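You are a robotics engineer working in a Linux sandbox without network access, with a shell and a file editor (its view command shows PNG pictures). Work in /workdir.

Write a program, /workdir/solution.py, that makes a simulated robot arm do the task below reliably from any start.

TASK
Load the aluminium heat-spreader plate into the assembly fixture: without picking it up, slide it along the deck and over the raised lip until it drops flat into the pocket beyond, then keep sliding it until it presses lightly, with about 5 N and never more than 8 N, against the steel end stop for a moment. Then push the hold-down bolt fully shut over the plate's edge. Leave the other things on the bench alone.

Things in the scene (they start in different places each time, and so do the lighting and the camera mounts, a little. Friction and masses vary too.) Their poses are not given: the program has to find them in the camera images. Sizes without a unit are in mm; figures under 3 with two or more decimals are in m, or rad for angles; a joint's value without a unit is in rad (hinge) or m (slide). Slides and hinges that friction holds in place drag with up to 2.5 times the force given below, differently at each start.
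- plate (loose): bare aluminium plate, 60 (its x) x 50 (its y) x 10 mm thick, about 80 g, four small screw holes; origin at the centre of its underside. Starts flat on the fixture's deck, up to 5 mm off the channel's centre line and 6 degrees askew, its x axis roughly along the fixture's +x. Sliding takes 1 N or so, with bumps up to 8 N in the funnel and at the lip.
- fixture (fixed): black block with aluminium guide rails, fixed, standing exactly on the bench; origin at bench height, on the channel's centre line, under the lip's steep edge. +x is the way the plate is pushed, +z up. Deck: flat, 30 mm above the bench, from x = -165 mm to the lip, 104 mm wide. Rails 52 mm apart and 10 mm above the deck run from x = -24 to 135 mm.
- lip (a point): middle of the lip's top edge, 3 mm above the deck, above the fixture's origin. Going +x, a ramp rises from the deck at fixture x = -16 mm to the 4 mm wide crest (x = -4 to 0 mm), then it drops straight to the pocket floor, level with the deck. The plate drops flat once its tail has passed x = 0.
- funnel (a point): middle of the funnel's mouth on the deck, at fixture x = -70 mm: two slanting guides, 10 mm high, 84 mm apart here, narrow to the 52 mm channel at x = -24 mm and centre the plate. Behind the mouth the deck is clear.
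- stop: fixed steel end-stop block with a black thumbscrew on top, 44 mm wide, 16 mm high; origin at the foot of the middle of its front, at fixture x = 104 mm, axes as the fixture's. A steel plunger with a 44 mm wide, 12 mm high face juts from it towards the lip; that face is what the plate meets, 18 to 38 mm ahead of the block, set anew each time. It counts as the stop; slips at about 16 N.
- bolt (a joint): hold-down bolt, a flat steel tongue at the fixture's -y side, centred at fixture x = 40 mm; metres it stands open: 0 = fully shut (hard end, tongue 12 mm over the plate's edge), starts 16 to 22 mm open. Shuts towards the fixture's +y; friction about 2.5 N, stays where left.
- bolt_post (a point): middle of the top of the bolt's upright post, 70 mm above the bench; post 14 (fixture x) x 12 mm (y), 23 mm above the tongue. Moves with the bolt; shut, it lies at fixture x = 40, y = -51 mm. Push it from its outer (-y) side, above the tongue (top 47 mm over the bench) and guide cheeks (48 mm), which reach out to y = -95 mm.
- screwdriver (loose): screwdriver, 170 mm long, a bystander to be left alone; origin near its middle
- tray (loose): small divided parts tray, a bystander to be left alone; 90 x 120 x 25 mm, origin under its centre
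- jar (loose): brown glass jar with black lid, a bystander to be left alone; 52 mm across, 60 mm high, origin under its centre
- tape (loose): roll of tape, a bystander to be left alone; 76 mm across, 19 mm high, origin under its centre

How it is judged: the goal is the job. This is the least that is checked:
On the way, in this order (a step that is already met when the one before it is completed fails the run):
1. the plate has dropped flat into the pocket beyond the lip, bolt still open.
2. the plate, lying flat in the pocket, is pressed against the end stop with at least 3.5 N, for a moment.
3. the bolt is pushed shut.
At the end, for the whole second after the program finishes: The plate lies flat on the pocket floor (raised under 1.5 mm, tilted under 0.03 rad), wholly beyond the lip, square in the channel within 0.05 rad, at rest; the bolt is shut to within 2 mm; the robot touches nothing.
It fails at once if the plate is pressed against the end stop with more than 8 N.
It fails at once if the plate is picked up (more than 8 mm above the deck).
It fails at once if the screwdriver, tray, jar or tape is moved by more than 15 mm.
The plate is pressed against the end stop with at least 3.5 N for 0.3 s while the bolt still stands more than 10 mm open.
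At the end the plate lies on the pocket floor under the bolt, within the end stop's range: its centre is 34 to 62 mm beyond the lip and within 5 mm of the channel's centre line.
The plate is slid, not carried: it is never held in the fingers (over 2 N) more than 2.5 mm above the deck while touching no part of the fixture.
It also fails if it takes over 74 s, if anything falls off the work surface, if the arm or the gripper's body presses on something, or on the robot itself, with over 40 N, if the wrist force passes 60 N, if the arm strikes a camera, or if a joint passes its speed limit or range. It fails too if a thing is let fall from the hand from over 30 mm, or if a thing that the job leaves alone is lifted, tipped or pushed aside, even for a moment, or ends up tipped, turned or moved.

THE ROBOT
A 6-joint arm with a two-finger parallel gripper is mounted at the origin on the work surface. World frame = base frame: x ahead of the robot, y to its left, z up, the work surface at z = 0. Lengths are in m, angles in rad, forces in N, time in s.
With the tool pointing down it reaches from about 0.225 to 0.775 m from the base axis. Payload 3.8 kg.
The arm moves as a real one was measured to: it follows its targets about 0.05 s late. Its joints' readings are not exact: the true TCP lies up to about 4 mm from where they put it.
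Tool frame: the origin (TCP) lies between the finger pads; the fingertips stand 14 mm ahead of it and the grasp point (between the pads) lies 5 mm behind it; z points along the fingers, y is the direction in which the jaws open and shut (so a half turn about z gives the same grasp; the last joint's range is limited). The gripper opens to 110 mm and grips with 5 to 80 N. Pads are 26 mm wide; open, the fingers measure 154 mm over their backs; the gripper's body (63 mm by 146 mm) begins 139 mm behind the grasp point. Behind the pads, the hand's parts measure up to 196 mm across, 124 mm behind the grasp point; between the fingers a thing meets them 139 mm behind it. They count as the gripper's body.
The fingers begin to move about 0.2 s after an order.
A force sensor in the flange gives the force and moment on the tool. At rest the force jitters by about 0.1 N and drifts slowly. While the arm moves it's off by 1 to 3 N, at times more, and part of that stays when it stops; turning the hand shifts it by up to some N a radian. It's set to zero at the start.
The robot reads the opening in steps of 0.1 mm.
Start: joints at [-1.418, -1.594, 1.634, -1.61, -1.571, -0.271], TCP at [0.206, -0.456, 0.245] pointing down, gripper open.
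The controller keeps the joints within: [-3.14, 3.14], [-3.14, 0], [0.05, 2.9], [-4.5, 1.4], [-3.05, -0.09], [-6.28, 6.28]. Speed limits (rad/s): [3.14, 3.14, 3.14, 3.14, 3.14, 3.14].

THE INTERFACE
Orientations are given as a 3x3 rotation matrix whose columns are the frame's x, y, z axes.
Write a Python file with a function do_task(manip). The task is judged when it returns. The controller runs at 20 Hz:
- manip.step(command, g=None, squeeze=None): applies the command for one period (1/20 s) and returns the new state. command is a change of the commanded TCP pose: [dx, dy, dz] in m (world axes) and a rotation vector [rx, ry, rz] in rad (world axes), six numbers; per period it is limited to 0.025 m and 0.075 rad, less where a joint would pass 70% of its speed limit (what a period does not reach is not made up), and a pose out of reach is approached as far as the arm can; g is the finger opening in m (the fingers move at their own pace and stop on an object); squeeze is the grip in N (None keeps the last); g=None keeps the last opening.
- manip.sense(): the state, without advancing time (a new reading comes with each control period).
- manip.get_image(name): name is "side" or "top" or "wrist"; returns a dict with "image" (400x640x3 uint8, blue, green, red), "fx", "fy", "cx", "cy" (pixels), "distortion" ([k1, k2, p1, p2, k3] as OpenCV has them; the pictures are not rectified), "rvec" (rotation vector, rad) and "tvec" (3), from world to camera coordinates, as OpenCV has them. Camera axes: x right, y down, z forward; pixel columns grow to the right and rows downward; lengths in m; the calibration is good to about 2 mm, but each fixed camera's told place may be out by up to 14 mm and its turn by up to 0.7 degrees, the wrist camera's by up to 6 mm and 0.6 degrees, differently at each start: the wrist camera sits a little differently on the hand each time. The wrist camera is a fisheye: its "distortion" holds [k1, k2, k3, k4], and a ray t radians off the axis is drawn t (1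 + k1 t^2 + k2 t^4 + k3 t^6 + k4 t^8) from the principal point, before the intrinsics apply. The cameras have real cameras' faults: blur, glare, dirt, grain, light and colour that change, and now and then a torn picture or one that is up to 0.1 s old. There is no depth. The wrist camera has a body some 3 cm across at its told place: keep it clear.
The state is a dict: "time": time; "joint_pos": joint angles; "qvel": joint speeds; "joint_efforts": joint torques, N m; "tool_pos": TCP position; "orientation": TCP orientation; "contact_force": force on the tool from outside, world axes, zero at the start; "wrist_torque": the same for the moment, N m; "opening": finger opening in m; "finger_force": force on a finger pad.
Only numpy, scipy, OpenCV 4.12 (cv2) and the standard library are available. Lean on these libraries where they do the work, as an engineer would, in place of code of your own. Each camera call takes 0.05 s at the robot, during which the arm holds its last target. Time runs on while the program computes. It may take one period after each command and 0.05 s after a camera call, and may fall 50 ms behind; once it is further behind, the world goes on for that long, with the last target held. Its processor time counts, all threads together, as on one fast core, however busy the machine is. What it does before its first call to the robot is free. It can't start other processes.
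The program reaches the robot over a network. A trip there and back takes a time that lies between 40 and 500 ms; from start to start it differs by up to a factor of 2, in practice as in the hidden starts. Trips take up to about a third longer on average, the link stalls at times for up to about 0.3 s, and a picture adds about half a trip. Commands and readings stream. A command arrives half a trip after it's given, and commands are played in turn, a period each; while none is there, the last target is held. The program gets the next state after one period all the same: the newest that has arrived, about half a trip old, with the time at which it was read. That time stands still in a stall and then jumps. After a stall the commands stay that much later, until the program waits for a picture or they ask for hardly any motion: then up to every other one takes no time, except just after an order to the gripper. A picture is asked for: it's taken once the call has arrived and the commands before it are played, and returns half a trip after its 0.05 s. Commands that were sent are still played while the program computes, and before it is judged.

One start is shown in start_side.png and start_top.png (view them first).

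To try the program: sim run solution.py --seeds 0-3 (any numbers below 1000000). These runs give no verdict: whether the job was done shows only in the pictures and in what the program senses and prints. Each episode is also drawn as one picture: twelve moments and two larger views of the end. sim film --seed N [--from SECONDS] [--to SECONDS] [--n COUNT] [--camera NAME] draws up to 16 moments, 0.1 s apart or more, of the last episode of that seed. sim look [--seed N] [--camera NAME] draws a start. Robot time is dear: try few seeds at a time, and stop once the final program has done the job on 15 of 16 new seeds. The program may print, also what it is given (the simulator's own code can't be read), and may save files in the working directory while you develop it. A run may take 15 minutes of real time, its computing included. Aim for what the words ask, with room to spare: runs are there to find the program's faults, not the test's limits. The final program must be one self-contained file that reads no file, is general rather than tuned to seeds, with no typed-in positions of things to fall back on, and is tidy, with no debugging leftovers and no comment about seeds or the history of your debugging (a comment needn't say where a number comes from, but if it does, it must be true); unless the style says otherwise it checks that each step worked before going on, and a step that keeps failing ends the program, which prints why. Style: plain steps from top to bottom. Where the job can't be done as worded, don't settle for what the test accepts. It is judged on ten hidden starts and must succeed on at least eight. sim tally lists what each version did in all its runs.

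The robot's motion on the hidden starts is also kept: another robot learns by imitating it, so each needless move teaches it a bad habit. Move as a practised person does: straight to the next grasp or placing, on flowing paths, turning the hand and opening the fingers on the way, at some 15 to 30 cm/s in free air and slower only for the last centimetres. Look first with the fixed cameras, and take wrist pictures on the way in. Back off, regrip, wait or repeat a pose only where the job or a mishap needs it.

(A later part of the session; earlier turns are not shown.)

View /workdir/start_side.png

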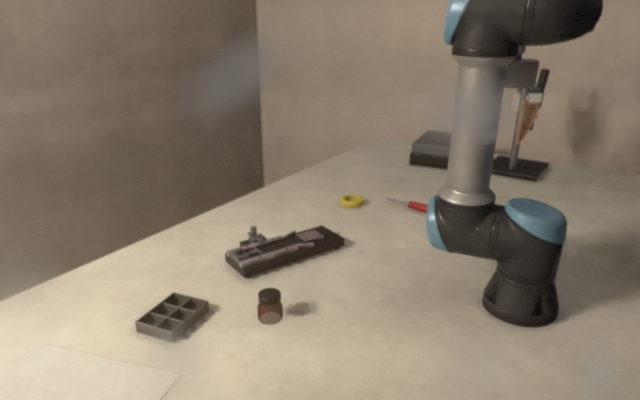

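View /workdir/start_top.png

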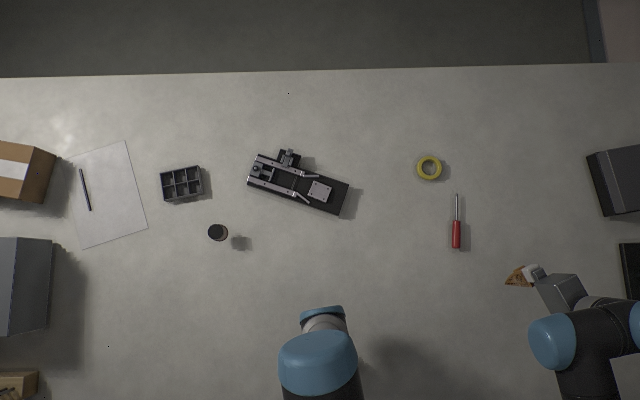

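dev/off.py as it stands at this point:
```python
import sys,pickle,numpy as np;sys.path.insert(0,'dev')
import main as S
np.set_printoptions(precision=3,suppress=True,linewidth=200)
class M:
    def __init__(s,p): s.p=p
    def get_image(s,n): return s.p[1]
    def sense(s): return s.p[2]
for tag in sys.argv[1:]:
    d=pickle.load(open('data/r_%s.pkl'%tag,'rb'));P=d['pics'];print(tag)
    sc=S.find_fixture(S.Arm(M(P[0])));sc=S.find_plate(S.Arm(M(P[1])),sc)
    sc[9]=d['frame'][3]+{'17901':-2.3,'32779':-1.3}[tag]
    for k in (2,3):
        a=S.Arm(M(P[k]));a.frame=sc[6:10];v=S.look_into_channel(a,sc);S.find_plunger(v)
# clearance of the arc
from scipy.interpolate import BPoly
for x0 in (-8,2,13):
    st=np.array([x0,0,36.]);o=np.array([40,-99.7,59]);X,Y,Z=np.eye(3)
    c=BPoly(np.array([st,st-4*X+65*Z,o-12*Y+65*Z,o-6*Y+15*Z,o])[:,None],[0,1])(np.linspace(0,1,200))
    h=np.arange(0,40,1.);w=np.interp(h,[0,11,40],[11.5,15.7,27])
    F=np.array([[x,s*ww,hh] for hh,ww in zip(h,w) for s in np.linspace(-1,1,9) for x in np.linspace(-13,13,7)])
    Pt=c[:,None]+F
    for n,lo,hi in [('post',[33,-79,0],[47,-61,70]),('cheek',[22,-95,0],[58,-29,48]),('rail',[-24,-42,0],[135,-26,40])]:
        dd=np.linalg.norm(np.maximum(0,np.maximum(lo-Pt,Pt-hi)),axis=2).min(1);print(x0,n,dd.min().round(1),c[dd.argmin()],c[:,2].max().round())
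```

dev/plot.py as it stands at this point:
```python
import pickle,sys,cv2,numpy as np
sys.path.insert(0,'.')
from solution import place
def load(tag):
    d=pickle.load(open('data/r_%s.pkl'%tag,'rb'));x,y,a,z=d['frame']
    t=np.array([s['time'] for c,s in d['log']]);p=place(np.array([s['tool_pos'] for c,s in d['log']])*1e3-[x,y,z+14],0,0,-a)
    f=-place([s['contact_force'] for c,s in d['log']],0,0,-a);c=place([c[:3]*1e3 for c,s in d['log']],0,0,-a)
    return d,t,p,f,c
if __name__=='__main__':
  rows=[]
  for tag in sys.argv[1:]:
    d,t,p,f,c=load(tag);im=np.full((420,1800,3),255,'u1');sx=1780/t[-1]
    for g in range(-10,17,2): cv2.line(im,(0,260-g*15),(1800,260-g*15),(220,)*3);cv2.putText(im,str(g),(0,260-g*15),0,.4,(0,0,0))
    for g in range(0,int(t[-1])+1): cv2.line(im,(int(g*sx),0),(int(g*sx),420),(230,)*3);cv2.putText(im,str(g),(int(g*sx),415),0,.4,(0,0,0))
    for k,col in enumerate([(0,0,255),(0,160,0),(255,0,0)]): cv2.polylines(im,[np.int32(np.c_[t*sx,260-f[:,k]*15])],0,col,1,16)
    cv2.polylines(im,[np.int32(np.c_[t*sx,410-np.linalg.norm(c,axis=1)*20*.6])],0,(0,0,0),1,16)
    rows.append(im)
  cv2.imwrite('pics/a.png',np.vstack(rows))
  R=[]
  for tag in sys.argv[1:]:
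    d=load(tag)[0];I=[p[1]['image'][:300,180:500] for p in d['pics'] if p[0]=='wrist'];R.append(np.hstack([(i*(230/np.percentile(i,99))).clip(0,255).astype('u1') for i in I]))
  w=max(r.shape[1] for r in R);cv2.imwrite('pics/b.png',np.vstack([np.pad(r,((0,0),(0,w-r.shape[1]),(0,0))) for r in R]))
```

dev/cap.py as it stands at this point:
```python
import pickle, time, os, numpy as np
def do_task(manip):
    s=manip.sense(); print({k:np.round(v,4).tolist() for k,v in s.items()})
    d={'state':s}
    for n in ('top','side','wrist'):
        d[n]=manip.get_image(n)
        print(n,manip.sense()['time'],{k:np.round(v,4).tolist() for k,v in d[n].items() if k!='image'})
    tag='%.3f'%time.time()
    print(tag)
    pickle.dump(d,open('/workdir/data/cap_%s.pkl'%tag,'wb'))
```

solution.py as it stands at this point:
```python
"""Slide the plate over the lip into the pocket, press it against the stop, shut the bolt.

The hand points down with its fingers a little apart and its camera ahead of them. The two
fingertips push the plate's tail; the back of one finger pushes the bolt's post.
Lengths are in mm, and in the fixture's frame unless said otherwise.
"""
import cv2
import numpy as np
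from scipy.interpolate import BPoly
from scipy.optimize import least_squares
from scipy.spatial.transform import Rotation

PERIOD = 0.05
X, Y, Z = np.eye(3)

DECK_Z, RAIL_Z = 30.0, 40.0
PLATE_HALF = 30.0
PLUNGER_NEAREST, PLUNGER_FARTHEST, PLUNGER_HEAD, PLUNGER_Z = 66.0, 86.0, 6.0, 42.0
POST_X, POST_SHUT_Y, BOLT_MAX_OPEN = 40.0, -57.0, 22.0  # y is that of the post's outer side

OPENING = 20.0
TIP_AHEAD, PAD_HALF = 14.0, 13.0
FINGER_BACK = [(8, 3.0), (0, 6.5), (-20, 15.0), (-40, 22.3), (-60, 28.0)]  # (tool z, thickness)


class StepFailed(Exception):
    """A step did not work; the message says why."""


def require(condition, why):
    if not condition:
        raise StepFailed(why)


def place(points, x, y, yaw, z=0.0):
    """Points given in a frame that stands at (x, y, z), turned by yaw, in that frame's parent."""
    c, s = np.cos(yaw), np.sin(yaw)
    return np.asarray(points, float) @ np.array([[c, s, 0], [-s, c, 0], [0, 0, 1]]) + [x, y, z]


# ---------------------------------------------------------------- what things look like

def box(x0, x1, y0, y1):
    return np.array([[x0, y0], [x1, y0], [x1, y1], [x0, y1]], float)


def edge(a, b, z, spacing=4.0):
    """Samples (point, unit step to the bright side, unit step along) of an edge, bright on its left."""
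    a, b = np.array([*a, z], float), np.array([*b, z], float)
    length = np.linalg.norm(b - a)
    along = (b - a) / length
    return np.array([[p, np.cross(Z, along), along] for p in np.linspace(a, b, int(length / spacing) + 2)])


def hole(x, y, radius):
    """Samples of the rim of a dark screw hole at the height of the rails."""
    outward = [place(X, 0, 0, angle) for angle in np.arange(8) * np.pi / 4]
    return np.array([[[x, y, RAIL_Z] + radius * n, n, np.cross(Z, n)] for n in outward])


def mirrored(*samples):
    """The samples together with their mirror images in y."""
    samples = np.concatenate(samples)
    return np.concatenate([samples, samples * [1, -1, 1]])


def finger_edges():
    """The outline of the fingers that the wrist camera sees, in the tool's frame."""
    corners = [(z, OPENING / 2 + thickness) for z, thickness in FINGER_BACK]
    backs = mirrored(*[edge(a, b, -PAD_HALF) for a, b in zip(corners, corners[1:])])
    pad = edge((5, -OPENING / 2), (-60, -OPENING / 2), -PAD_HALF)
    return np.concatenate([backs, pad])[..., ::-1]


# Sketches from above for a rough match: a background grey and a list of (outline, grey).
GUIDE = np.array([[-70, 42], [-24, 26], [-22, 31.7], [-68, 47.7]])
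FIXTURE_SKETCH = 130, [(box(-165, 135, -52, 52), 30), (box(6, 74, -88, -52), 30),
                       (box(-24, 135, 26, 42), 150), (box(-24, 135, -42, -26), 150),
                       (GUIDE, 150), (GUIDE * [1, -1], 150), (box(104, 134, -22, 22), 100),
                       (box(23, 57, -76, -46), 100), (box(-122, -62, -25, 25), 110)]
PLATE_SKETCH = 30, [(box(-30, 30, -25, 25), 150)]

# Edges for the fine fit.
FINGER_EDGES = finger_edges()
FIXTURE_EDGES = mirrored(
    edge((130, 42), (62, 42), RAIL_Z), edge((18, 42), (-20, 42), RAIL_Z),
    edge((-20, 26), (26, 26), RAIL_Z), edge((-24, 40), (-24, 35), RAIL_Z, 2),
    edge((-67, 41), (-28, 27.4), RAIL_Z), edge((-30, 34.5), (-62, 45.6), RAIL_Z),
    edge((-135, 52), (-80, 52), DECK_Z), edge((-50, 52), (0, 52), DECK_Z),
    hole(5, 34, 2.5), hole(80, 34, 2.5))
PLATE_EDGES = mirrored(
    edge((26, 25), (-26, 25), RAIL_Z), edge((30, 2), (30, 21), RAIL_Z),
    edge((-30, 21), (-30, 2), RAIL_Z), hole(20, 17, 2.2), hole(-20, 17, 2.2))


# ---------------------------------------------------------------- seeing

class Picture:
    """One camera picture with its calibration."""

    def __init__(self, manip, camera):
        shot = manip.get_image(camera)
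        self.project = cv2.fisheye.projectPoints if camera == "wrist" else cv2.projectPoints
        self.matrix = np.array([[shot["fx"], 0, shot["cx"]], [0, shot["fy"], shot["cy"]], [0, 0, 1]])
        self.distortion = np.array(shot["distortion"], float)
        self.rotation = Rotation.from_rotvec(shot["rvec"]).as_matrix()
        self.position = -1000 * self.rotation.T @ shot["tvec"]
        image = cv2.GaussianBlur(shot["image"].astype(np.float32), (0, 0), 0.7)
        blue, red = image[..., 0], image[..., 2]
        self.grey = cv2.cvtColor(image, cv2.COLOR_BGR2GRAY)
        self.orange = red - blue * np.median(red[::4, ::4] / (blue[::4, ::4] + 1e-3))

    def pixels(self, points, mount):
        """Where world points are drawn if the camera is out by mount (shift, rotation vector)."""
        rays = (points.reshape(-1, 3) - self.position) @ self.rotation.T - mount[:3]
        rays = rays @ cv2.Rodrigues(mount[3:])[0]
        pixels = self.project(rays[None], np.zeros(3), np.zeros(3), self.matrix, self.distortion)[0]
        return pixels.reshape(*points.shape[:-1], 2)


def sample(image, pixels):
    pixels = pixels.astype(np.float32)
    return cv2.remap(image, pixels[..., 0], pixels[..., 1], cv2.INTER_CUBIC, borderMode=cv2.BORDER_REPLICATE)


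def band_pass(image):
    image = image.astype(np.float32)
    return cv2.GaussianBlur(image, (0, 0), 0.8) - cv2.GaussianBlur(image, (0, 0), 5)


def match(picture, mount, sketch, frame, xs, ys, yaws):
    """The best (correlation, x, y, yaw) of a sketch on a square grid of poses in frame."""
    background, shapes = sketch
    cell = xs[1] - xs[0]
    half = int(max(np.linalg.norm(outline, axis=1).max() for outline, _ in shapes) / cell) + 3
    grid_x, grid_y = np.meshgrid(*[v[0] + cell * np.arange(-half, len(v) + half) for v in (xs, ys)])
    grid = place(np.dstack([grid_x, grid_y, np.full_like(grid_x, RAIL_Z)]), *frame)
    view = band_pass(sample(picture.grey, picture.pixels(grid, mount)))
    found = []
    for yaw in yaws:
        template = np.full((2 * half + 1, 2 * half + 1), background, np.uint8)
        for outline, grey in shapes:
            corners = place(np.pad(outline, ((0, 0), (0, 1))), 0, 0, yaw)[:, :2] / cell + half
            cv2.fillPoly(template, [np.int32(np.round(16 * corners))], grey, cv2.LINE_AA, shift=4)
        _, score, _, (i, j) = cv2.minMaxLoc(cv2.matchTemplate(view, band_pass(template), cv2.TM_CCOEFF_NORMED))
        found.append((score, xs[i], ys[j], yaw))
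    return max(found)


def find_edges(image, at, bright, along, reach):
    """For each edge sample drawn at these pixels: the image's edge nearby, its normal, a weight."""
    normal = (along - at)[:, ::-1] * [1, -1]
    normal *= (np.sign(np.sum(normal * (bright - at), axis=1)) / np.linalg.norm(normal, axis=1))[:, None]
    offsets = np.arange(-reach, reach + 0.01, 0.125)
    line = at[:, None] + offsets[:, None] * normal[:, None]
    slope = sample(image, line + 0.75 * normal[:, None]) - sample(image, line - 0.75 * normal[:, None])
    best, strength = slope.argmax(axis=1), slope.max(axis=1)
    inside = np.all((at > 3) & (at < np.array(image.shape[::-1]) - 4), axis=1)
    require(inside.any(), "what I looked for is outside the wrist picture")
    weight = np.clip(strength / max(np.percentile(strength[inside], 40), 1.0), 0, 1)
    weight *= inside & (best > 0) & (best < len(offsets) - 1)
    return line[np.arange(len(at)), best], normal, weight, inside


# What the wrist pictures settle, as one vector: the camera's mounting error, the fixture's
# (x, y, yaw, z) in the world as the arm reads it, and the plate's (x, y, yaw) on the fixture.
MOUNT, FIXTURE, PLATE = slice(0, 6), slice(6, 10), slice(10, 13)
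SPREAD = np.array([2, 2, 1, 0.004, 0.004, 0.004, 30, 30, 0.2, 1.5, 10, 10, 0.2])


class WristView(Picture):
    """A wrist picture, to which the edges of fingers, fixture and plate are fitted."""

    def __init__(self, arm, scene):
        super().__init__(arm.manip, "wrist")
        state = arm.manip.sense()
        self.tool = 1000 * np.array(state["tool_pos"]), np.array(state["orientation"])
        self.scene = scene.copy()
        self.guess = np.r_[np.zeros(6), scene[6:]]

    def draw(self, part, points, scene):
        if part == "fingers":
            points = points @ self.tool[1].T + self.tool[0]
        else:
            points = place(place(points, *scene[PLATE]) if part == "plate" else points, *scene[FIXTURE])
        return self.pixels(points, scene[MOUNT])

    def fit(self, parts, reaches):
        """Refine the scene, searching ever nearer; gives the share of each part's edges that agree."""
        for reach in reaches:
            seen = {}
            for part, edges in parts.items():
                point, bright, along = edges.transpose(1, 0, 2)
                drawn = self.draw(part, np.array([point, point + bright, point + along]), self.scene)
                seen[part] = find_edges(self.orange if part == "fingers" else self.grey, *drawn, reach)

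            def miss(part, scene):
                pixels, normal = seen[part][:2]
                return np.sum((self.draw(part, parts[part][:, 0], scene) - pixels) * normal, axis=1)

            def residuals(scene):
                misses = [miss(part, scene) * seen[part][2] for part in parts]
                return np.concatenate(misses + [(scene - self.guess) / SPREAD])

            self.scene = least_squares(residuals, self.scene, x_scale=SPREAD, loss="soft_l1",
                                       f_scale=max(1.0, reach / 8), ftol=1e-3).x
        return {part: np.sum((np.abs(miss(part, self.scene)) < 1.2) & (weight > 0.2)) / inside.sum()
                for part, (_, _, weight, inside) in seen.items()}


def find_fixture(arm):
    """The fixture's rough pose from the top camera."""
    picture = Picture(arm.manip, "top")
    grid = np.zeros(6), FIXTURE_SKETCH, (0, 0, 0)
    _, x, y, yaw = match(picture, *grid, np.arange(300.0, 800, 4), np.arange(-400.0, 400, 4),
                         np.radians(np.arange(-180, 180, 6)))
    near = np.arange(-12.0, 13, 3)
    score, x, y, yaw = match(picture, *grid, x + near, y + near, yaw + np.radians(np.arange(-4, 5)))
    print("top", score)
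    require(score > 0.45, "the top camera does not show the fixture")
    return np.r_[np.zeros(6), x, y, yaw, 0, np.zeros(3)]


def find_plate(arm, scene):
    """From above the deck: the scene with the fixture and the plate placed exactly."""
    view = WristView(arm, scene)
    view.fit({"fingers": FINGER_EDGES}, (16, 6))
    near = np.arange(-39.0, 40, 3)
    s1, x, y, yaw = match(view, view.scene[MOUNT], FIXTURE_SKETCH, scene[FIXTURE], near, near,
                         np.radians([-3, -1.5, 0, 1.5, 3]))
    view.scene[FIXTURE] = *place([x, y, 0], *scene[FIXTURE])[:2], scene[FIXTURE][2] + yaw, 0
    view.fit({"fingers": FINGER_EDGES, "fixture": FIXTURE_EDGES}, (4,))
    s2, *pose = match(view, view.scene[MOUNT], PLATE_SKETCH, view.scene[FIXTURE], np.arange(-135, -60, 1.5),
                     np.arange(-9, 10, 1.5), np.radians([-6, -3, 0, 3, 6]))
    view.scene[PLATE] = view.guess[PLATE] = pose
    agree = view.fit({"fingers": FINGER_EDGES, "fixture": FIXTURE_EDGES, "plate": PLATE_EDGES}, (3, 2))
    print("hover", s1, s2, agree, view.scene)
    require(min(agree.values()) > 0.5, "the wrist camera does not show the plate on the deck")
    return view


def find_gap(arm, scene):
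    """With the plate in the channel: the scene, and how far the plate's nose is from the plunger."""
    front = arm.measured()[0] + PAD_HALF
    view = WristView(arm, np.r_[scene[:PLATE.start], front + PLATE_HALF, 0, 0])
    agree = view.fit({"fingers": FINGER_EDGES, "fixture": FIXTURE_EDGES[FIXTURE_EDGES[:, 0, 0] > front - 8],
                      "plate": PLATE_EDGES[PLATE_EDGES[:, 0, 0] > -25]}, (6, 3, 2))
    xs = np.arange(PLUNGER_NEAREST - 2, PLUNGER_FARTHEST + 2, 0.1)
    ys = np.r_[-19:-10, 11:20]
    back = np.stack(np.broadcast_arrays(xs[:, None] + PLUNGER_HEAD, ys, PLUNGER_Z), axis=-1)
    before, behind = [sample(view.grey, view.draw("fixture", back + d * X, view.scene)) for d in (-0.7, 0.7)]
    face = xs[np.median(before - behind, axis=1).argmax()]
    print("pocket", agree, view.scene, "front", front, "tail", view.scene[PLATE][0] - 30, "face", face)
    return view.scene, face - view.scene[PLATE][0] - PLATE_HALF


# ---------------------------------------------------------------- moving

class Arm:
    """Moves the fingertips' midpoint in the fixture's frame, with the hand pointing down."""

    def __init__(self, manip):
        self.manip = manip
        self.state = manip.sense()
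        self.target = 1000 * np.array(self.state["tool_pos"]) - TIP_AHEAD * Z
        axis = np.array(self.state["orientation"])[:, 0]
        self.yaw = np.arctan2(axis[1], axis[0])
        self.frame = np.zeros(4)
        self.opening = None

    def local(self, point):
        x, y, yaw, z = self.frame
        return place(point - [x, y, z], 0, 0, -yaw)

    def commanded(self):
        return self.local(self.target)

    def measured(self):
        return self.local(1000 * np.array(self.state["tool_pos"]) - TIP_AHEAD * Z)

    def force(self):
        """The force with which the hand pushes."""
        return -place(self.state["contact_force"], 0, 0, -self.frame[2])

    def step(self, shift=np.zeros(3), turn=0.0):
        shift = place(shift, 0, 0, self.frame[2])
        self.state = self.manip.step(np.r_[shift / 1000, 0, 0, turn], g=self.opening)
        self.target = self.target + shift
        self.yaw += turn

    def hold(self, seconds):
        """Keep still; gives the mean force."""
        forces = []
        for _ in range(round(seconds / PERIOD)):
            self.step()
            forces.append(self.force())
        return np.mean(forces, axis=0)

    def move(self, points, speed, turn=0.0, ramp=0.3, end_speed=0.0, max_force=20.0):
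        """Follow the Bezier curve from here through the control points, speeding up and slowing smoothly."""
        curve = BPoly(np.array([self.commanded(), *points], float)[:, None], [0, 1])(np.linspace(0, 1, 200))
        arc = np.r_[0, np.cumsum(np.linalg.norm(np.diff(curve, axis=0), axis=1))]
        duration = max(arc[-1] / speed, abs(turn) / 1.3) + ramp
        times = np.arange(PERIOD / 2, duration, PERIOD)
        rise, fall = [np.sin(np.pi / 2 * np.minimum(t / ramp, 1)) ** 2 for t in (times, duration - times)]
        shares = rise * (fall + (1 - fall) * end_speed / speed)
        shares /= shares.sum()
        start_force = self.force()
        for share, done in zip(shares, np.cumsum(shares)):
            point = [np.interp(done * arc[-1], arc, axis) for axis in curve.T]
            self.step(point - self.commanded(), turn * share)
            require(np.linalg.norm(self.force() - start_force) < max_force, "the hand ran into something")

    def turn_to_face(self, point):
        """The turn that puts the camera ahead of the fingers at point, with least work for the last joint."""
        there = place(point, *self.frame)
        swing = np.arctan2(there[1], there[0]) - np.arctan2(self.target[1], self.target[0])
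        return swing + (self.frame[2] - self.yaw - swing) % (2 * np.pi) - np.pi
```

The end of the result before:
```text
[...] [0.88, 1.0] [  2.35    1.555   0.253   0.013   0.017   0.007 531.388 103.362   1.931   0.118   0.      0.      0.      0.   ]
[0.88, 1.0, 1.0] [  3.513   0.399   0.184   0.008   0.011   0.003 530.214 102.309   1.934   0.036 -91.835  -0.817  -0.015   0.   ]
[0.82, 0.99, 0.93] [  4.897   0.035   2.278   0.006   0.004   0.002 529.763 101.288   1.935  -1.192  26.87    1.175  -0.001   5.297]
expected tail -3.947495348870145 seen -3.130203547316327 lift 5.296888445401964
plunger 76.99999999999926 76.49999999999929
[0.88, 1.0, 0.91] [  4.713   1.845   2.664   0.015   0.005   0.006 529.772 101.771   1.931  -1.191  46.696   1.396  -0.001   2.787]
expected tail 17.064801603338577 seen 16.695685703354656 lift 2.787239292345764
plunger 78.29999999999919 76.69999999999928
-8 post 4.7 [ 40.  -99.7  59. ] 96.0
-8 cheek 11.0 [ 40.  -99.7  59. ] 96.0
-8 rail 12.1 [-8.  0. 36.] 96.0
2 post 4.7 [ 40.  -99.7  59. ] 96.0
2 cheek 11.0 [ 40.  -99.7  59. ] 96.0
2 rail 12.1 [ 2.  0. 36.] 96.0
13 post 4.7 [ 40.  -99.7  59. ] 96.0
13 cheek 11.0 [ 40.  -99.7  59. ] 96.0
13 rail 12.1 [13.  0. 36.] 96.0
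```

```bash
cd /workdir; python3 - <<'E'
s=open('dev/main.py').read()
s=s.replace('''PLATE_EDGES = mirrored(
    edge((26, 25), (-26, 25), RAIL_Z), edge((30, 2), (30, 21), RAIL_Z),
    edge((-30, 21), (-30, 2), RAIL_Z), hole(20, 17, 2.2), hole(-20, 17, 2.2))
''','''PLATE_HOLES = mirrored(hole(20, 17, 2.2), hole(-20, 17, 2.2))
PLATE_RIM = mirrored(edge((26, 25), (-26, 25), RAIL_Z), edge((30, 2), (30, 21), RAIL_Z),
                     edge((-30, 21), (-30, 2), RAIL_Z))
''').replace('parts["plate"] = PLATE_EDGES','parts["plate"] = np.concatenate([PLATE_RIM, PLATE_HOLES])').replace('"plate": PLATE_EDGES[PLATE_EDGES[:, 0, 0] > -PLATE_HALF]}','"plate": PLATE_HOLES}').replace('(5, 3, 2)) > 0.6','(6, 4, 2, 2)) > 0.6').replace('10, 1, 0.02, 5])','10, 2, 0.05, 5])')
open('dev/main.py','w').write(s)
E
python3 dev/off.py 17901 32779 | grep -A1 -E '^exp'; cat dev/main.py dev/rec.py > dev/t.py; sim run dev/t.py --seeds 2-5
```

```text
expected tail -3.95666017192743 seen -4.146891635782836 lift 2.0929859405785867
plunger 76.59999999999928 77.09999999999926
--
expected tail 17.985928327517904 seen 16.942215581805726 lift -1.4997919640119122
plunger 68.49999999999974 77.29999999999924
--
expected tail -3.9474948342394995 seen -3.07381102777941 lift 1.9822150233621108
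plunger 77.09999999999926 76.59999999999928
--
expected tail 17.064802118532704 seen 16.89282175852378 lift -0.3041871680243726
plunger 78.0999999999992 76.69999999999928
seed 2: ran (14.57 s, 0.2 s of it while the program computed)
  peaks (forces smoothed over 0.04 s; joint_speed as a share of its limit): {'wrist_N': 9.38, 'joint_speed': 0.29}
  printed:
    top 0.7959941029548645 514.0 23.0 1.239183768915974
    [1.0] [  0.518   1.75    0.015   0.016   0.002   0.008 514.     23.      1.239   0.      0.      0.      0.      0.   ]
    [0.94, 0.97] [  0.833   0.614  -0.444   0.01   -0.      0.007 505.679  15.579   1.239  -0.528   0.      0.      0.      0.   ]
    [0.94, 0.98, 1.0] [  0.89    0.444  -0.44    0.009  -0.      0.007 505.551  15.503   1.238  -0.533 -87.246   2.478  -0.094   0.   ]
    deck 4.8167 -0.36683057893894144 abs -0.9003059031307359 [-0.  -0.8 -0.5 -0.7 -0.7 -0.7 -0.7 -1.  -0.9 -1.1 -1.  -1.1 -1.1 -1.1 -0.7 -3.7]
    [0.9, 0.99, 1.0] [  0.731   0.858  -0.048   0.013   0.001   0.003 503.455  15.647   1.24   -0.901  33.146   0.678  -0.011  -0.617]
    expected tail 3.0025154380192802 seen 3.145922583993759 lift -0.6174285079675815
    plunger 71.39999999999958 71.89999999999955
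    gap 8.25407741600582 went 10.00013362371661 defl 0.6780154439005537 F [ 4.796  0.779 -0.217] t 9.6667
    bolt short -0.7938341310325114 [-0.967 10.44  -0.799] 12.5167
    Done: the plate is against the stop and the bolt is shut.
    tag 44508
seed 3: ran (15.22 s, 0.21 s of it while the program computed)
  peaks (forces smoothed over 0.04 s; joint_speed as a share of its limit): {'wrist_N': 10.09, 'joint_speed': 0.31}
  printed:
    top 0.7687151432037354 483.0 3.0 1.6406094968746698
    [0.99] [  1.033   6.676   0.071   0.025   0.005   0.014 483.      3.      1.641   0.      0.      0.      0.      0.   ]
    [0.94, 0.96] [  1.28    3.657   1.175   0.009   0.004   0.014 488.118   8.622   1.627   0.948   0.      0.      0.      0.   ]
    [0.91, 0.95, 1.0] [  1.539   3.505   1.326   0.008   0.003   0.014 487.99    8.296   1.627   0.975 -94.799  -0.707  -0.07    0.001]
    deck 5.3167 -2.19244627372586 abs -1.2176839500457675 [ 0.4 -0.2  0.  -0.2 -0.3 -0.3 -0.1 -0.1  0.   0.3 -0.1 -0.1  0.1  0.2  0.3  0.2  0.1  0.6  0.6 -1.3 -5.6]
    [0.82, 1.0, 1.0] [  1.547   3.088   4.637   0.007   0.002   0.007 486.213   7.345   1.634  -1.213  33.127   0.013  -0.016  -0.791]
    expected tail 2.9980481802853234 seen 3.1267697264263035 lift -0.7907522811293012
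    plunger 80.69999999999905 81.29999999999902
    gap 17.573230273572747 went 19.288754082658738 defl 0.7058590579761344 F [ 4.928  0.191 -0.135] t 10.4583
    bolt short -0.0008196835810565517 [-1.082 10.09  -0.89 ] 13.1583
    Done: the plate is against the stop and the bolt is shut.
    tag 58292
seed 4: ran (15.57 s, 0.21 s of it while the program computed)
  peaks (forces smoothed over 0.04 s; joint_speed as a share of its limit): {'wrist_N': 10.8, 'joint_speed': 0.25}
  printed:
    top 0.7849641442298889 558.0 48.0 1.2217304763960306
    [0.97] [  1.404   8.823   0.042   0.022   0.003   0.02  558.     48.      1.222   0.      0.      0.      0.      0.   ]
    [0.97, 0.9] [  1.692   7.678  -0.927   0.016   0.002   0.021 574.071  43.468   1.226  -1.235   0.      0.      0.      0.   ]
    [0.9, 0.98, 1.0] [  1.601   7.11   -0.917   0.013   0.002   0.016 573.129  43.282   1.231  -1.218 -87.072  -0.991  -0.067  -0.   ]
    deck 5.375 0.1948688296383203 abs -1.0228846789543757 [-2.   0.3  0.5  0.1 -0.3 -0.1 -0.4 -0.3 -0.3 -0.3 -0.2 -0.8 -0.8 -0.6 -0.2 -0.2 -0.3  0.  -0.2 -0.2 -0.7 -0.6 -3. ]
    [0.88, 0.99, 1.0] [  1.882   5.479  -2.029   0.007   0.001   0.011 571.492  43.247   1.235  -1.026  33.168  -0.03   -0.011  -1.084]
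    expected tail 3.020770616420325 seen 3.167695464082243 lift -1.083632980335052
    plunger 83.49999999999889 83.89999999999887
    gap 20.33230453591665 went 22.07419590671225 defl 0.712660881975653 F [ 4.93   0.186 -0.679] t 10.525
    bolt short -0.7811364316669227 [-1.672 10.715 -1.792] 13.475
    Done: the plate is against the stop and the bolt is shut.
    tag 31679
seed 5: ran (15.16 s, 0.19 s of it while the program computed)
  peaks (forces smoothed over 0.04 s; joint_speed as a share of its limit): {'wrist_N': 10.35, 'joint_speed': 0.25}
  printed:
    top 0.6982905864715576 553.0 84.0 1.3962634015954636
    [0.97] [ -0.45    9.986   0.074   0.016   0.003   0.008 553.     84.      1.396   0.      0.      0.      0.      0.   ]
    [0.93, 0.89] [ -0.514   8.449   0.29    0.008   0.004   0.007 560.13   82.236   1.389   0.177   0.      0.      0.      0.   ]
    [0.94, 0.98, 1.0] [ -0.417   8.122   0.173   0.006   0.003   0.007 560.041  82.014   1.389   0.06  -94.859  -1.277  -0.091  -0.   ]
    deck 5.1917 -1.1266122474119413 abs -1.066581439937743 [-0.2 -0.5 -1.  -1.1 -0.8 -0.8 -0.8 -0.6 -0.8 -0.7 -0.2 -0.3  0.  -0.5 -0.3 -0.5 -0.5 -1.1 -3.6]
    [0.85, 1.0, 1.0] [  0.24    7.818   1.254   0.007  -0.      0.004 557.825  82.441   1.394  -1.064  32.829  -0.06   -0.016  -1.561]
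    expected tail 3.0056643546327297 seen 2.8289464028873326 lift -1.5612998751038372
    plunger 66.59999999999985 67.19999999999982
    gap 3.7710535971125196 went 5.7789647550520975 defl 0.7155439596108906 F [ 4.715  0.795 -0.516] t 10.1
    bolt short -0.4887455774522067 [-0.819 10.466 -1.   ] 13.1
    Done: the plate is against the stop and the bolt is shut.
    tag 26478
seed 2 drawn, picture: /workdir/pics/film_21_2.png
seed 3 drawn, picture: /workdir/pics/film_21_3.png
seed 4 drawn, picture: /workdir/pics/film_21_4.png
seed 5 drawn, picture: /workdir/pics/film_21_5.png
4 run
```

```bash
cd /workdir; sed -i 's/    rows.append(im)/    rows.append(im)/; s/d,t,p,f,c=load(tag);im=/d,t,p,f,c=load(tag);f=f-f[d["pics"][1][3]-1];im=/' dev/plot.py; python3 dev/plot.py 44508 58292 31679 26478
```

View /workdir/pics/a.png

View /workdir/pics/film_21_5.png

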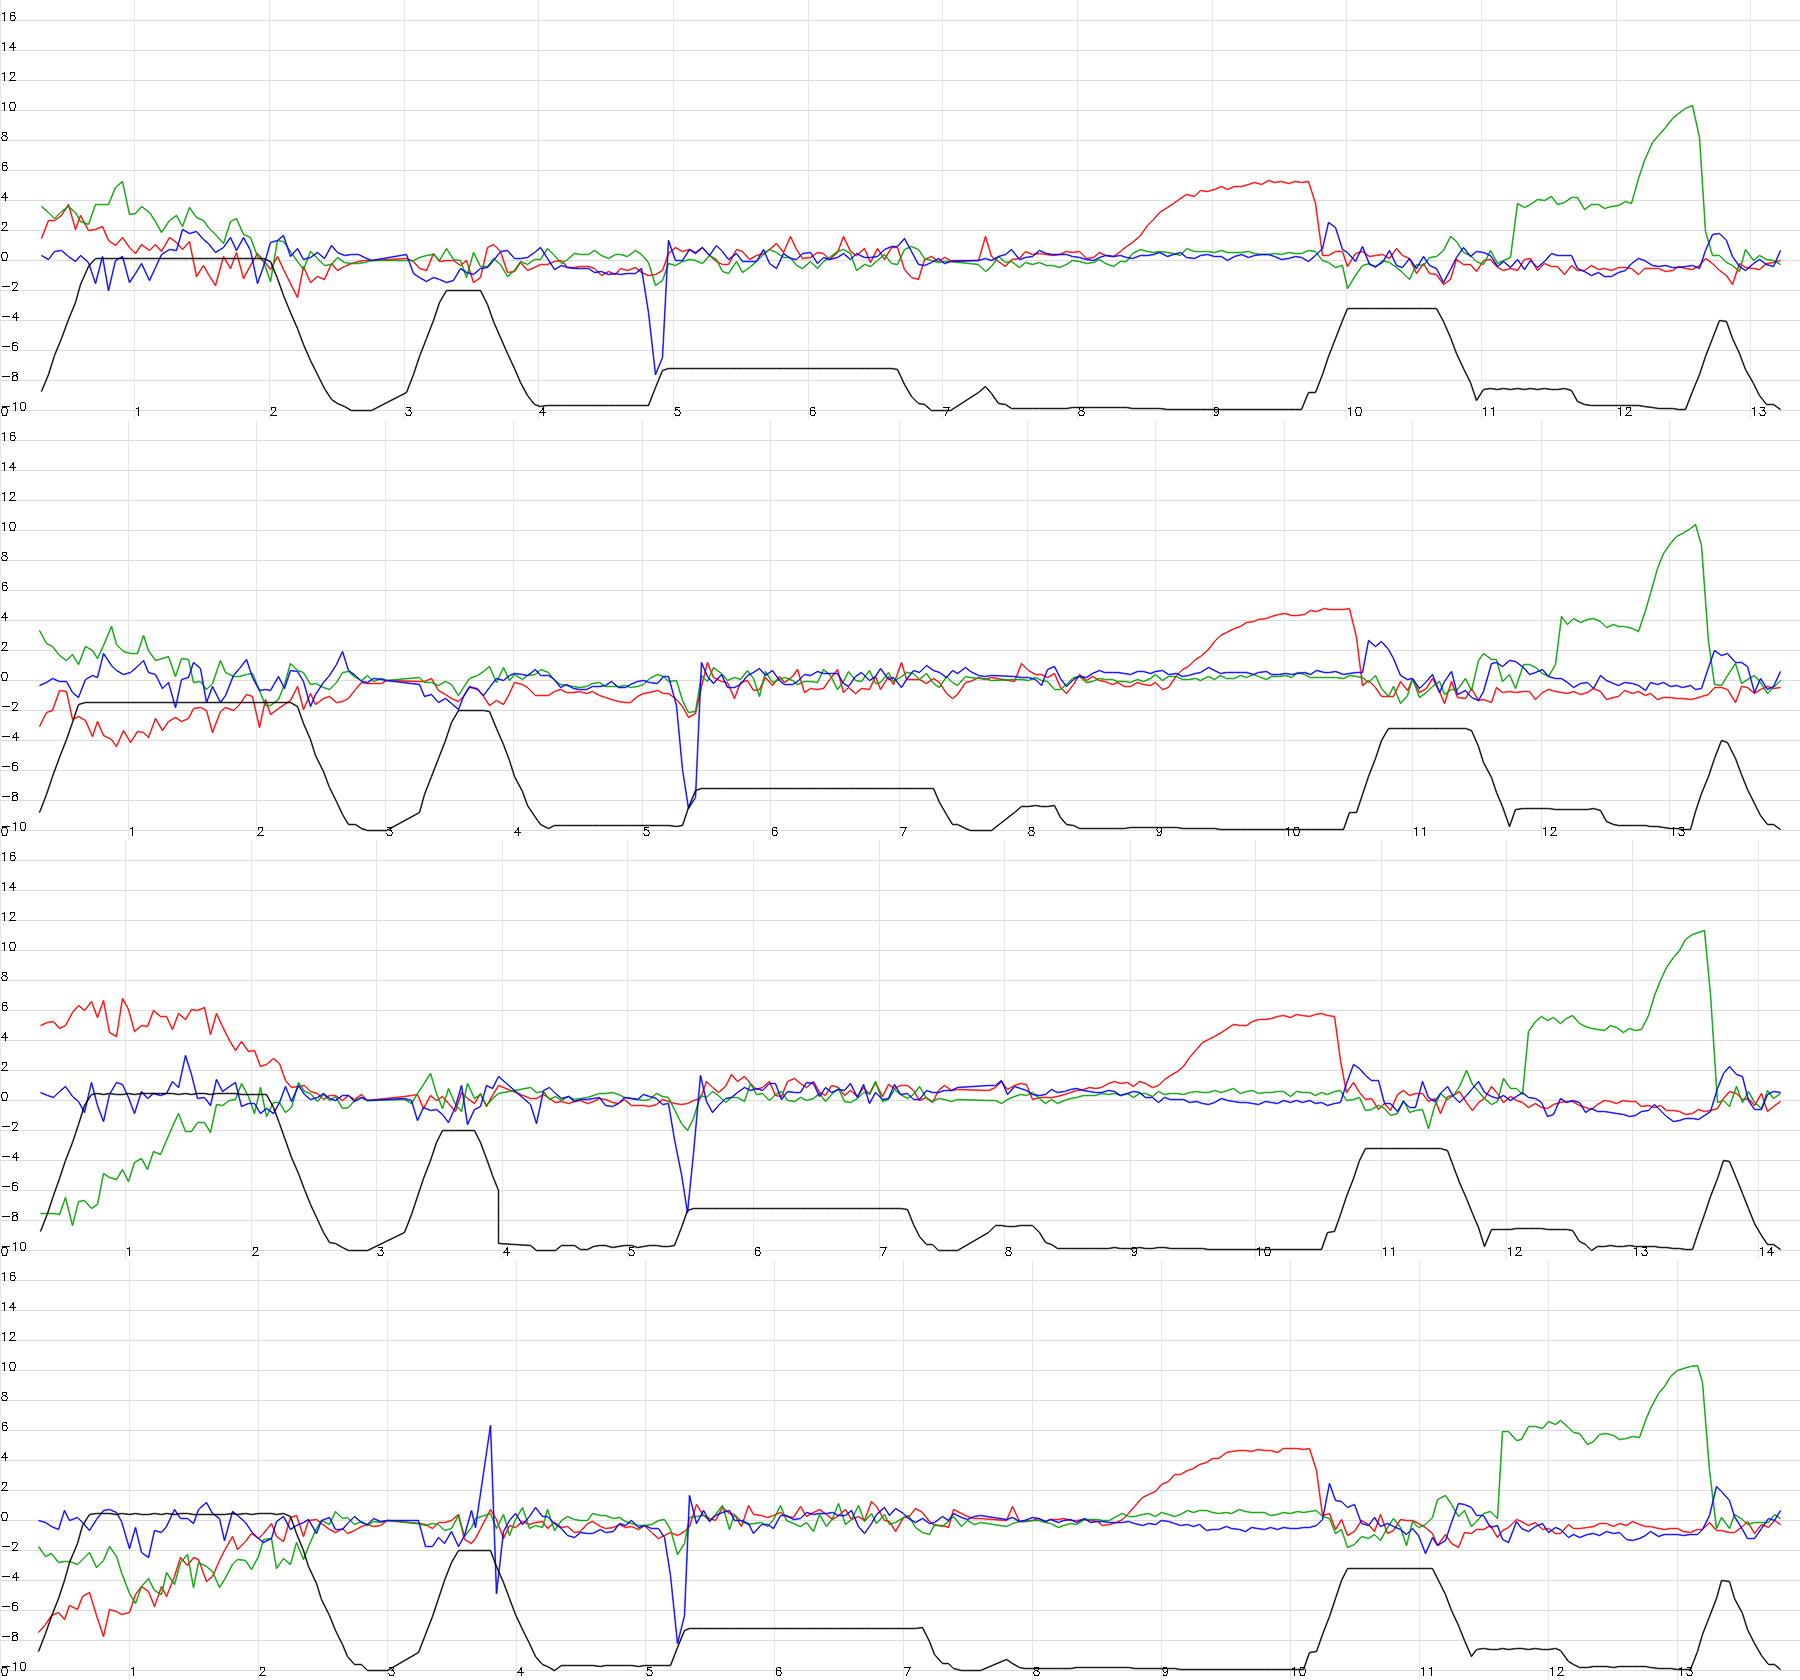

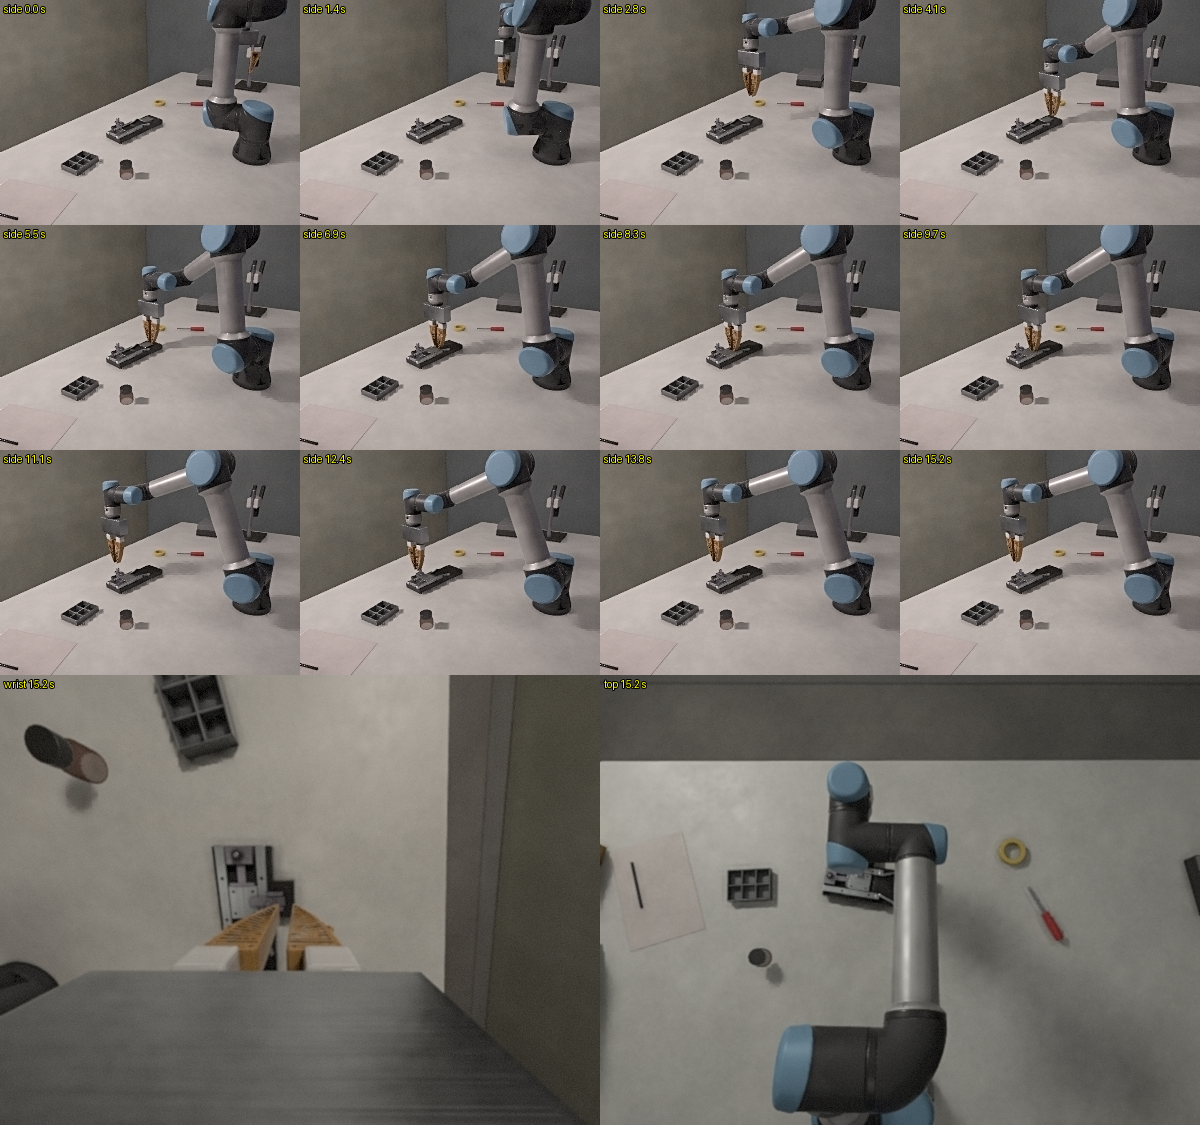

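```bash
cd /workdir; python3 - <<'E'
s=open('dev/main.py').read()
def rep(a,b):
    global s
    assert s.count(a)==1,a
    s=s.replace(a,b)
rep('BACK_REACH = 15.7  # from that midpoint to the post that a finger\'s back pushes','BACK_REACH = 15.0  # from that midpoint to the post that a finger\'s back presses on')
rep('STOP_FORCE, BOLT_FORCE, TOUCH_FORCE = 5.0, 11.0, 2.0\nACCELERATION, TURN_RATE = 600.0, 1.35\n',
    'TOUCH_FORCE, STOP_FORCE = 2.0, 5.0\nBOLT_FORCES = 13.0, 20.0  # well above its friction; the second only if it sticks\nACCELERATION, TURN_RATE = 600.0, 1.35\n')
rep('tail = arm.measured()[0] + PUSH_REACH','tail = arm.commanded()[0] + PUSH_REACH')
rep('max_force=15.0):','max_force=20.0):')
rep(s[s.index('        zero, left, kick ='):s.index('        self.speed = end_speed')],'''        speeds, left, kick = [self.speed], arc[-1], ACCELERATION * PERIOD
        while left > 1e-6:
            braking = np.sqrt((end_speed + kick / 2) ** 2 + 2 * ACCELERATION * left) - kick
            speeds.append(min(speed, speeds[-1] + kick, max(braking, end_speed, 10)))
            left -= speeds[-1] * PERIOD
        shares = np.array(speeds[1:]) / sum(speeds[1:])
        zero = self.force()
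        for share, done in zip(shares, np.cumsum(shares)):
            point = [np.interp(done * arc[-1], arc, axis) for axis in curve.T]
            self.step(point - self.commanded(), turn * share)
            if np.linalg.norm(self.force() - zero) > max_force:
                self.speed = 0.0
                return False
''')
rep(s[s.index('    forces = []\n    while'):s.index("    print('deck'")],'''    forces, deadline = [], arm.state["time"] + 6
    while len(forces) < 5 or np.median(forces[-7:-2]) - forces[-1] < TOUCH_FORCE:
        require(arm.measured()[2] > DECK_Z - 8 and arm.state["time"] < deadline, "did not feel the deck")
        arm.step(-np.clip(1.2 - arm.lead(-Z), 0, 8 * PERIOD) * Z)
        if arm.lead(-Z) < 2:  # readings from the fast part of the descent carry inertial forces
            forces.append(arm.force()[2])
''')
rep('''    def force(self):''','''    def lead(self, direction):
        """How far the command is ahead of the last reading."""
        return (self.commanded() - self.measured()) @ direction

    def force(self):''')
rep('room = lead - (self.commanded() - self.measured()) @ direction','room = max(max_lead - self.lead(direction), 0)')
rep('max(room, 0)) * direction','room) * direction')
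rep('gain, lead, limit','gain, max_lead, limit')
rep('''The command never runs more than lead ahead of
        the last reading''','''The command never runs more than max_lead ahead
        of the last reading''')
rep('gain=0.7, lead=1.2','gain=0.7, max_lead=1.2')
rep('raised, goal], 70):','raised, goal], 70, max_force=15):')
rep('view.scene[LIFT] > 1.8','view.scene[LIFT] > 1.2')
rep('''        else:
            return view
''','''        else:
            print(f"The plate lies flat in the pocket, its tail {tail:.1f} mm past the lip.")
            return view
''')
rep('''"the plate sticks short of the stop")
''','''"the plate sticks short of the stop")
    print(f"Pressed it against the stop, {gap:.1f} mm further on, with {(arm.force() - zero)[0]:.1f} N.")
''')
rep('''        return self.glide(np.zeros(3), 0.2)''','''        self.glide(np.zeros(3), 0.2)''')
rep(s[s.index('    arm.move([shut - 1.5 * Y]'):s.index('def do_task')],'''    arm.move([shut - 1.5 * Y], 40, end_speed=8)
    for force in BOLT_FORCES:
        pressed = arm.press(Y, zero, force, gain=1.0, max_lead=force / 4, limit=shut[1] + 10, seconds=0.15)
        short = shut[1] - arm.measured()[1]
        if not pressed or short < 1.5:
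            break
    print('bolt',arm.force()-zero,arm.state['time']) #DBG
    clear = arm.commanded() - 10 * Y
    arm.move([clear, clear + 45 * Z], 150, max_force=35)
    require(pressed, "did not feel the bolt's hard end")
    require(short < 1.5, f"the bolt sticks {short:.1f} mm short of shut")
    print(f"The bolt is shut: felt its hard end {abs(short):.1f} mm from where it was expected.")


''')
rep('''    else:
        print("Done: the plate is against the stop and the bolt is shut.")
''','')
open('dev/main.py','w').write(s)
E
grep -v '#DBG' dev/main.py > solution.py
cat > dev/off2.py <<'E'
import sys,pickle,glob,cv2,numpy as np;sys.path.insert(0,'.')
import solution as S
np.set_printoptions(precision=2,suppress=True,linewidth=200)
rng=np.random.default_rng(0)
class M:
    def __init__(s,p,f=lambda i:i): s.p=p;s.f=f
    def get_image(s,n): return dict(s.p[1],image=s.f(s.p[1]['image']))
    def sense(s): return s.p[2]
def spoil(cx,cy,w,h,r):
    c=(cx+rng.uniform(-w,w),cy+rng.uniform(-h,h));col=rng.uniform(30,190);gain=rng.uniform(.4,1.3)
    def f(i):
        y,x=np.mgrid[:400,:640];a=.75*np.exp(-((x-c[0])**2+(y-c[1])**2)/(2*r*r))[...,None]
        i=cv2.GaussianBlur(i.astype('f4'),(0,0),.8);i=(i*(1-a)+a*col)*gain+rng.normal(0,3,i.shape)
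        return i.clip(0,255).astype('u1')
    return f
for f in sorted(glob.glob('data/r_*'))[:]:
    d=pickle.load(open(f,'rb'));P=d['pics']
    def run(fs):
        o=[]
        s0=S.find_fixture(S.Arm(M(P[0],fs[0])));sc=S.find_plate(S.Arm(M(P[1],fs[1])),s0);s1=sc.copy();sc[9]=-1
        a=S.Arm(M(P[2],fs[2]));a.frame=sc[6:10];v=S.look_into_channel(a,sc)
        return np.r_[s0[6:8],s1[6:8],s1[8]*57,s1[10],v.scene[6:8],v.scene[13],S.find_plunger(v)-v.scene[10]-30]
    ref=run([lambda i:i]*3);E=[]
    for k in range(12):
        try: E.append(run([spoil(310,190,50,20,25),spoil(340,150,50,110,35),spoil(320,170,50,80,35)])-ref)
        except S.StepFailed as e: print('  fail',e)
    print(f,ref[-2:],'max err',np.abs(E).max(0))
E
python3 dev/off2.py
```

```text
data/r_17901.pkl [ 2.36 20.8 ] max err [1.   1.   1.64 0.57 0.53 0.25 0.73 0.29 0.78 0.3 ]
data/r_26478.pkl [-2.02  3.82] max err [2.   0.   2.13 1.22 0.59 0.25 1.43 0.75 2.32 0.34]
data/r_31679.pkl [-1.04 20.32] max err [0.   0.   2.57 0.89 0.51 0.21 1.24 0.24 1.19 0.32]
data/r_32779.pkl [ 2.27 19.7 ] max err [0.   0.   1.47 2.69 0.58 0.21 0.71 0.85 1.18 0.52]
data/r_44508.pkl [-0.7   8.24] max err [0.   1.   1.8  1.34 0.27 0.34 0.64 0.37 0.88 0.21]
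data/r_58292.pkl [-0.61 17.6 ] max err [2.   3.   1.9  1.27 0.72 0.27 0.31 0.62 2.63 0.34]
```

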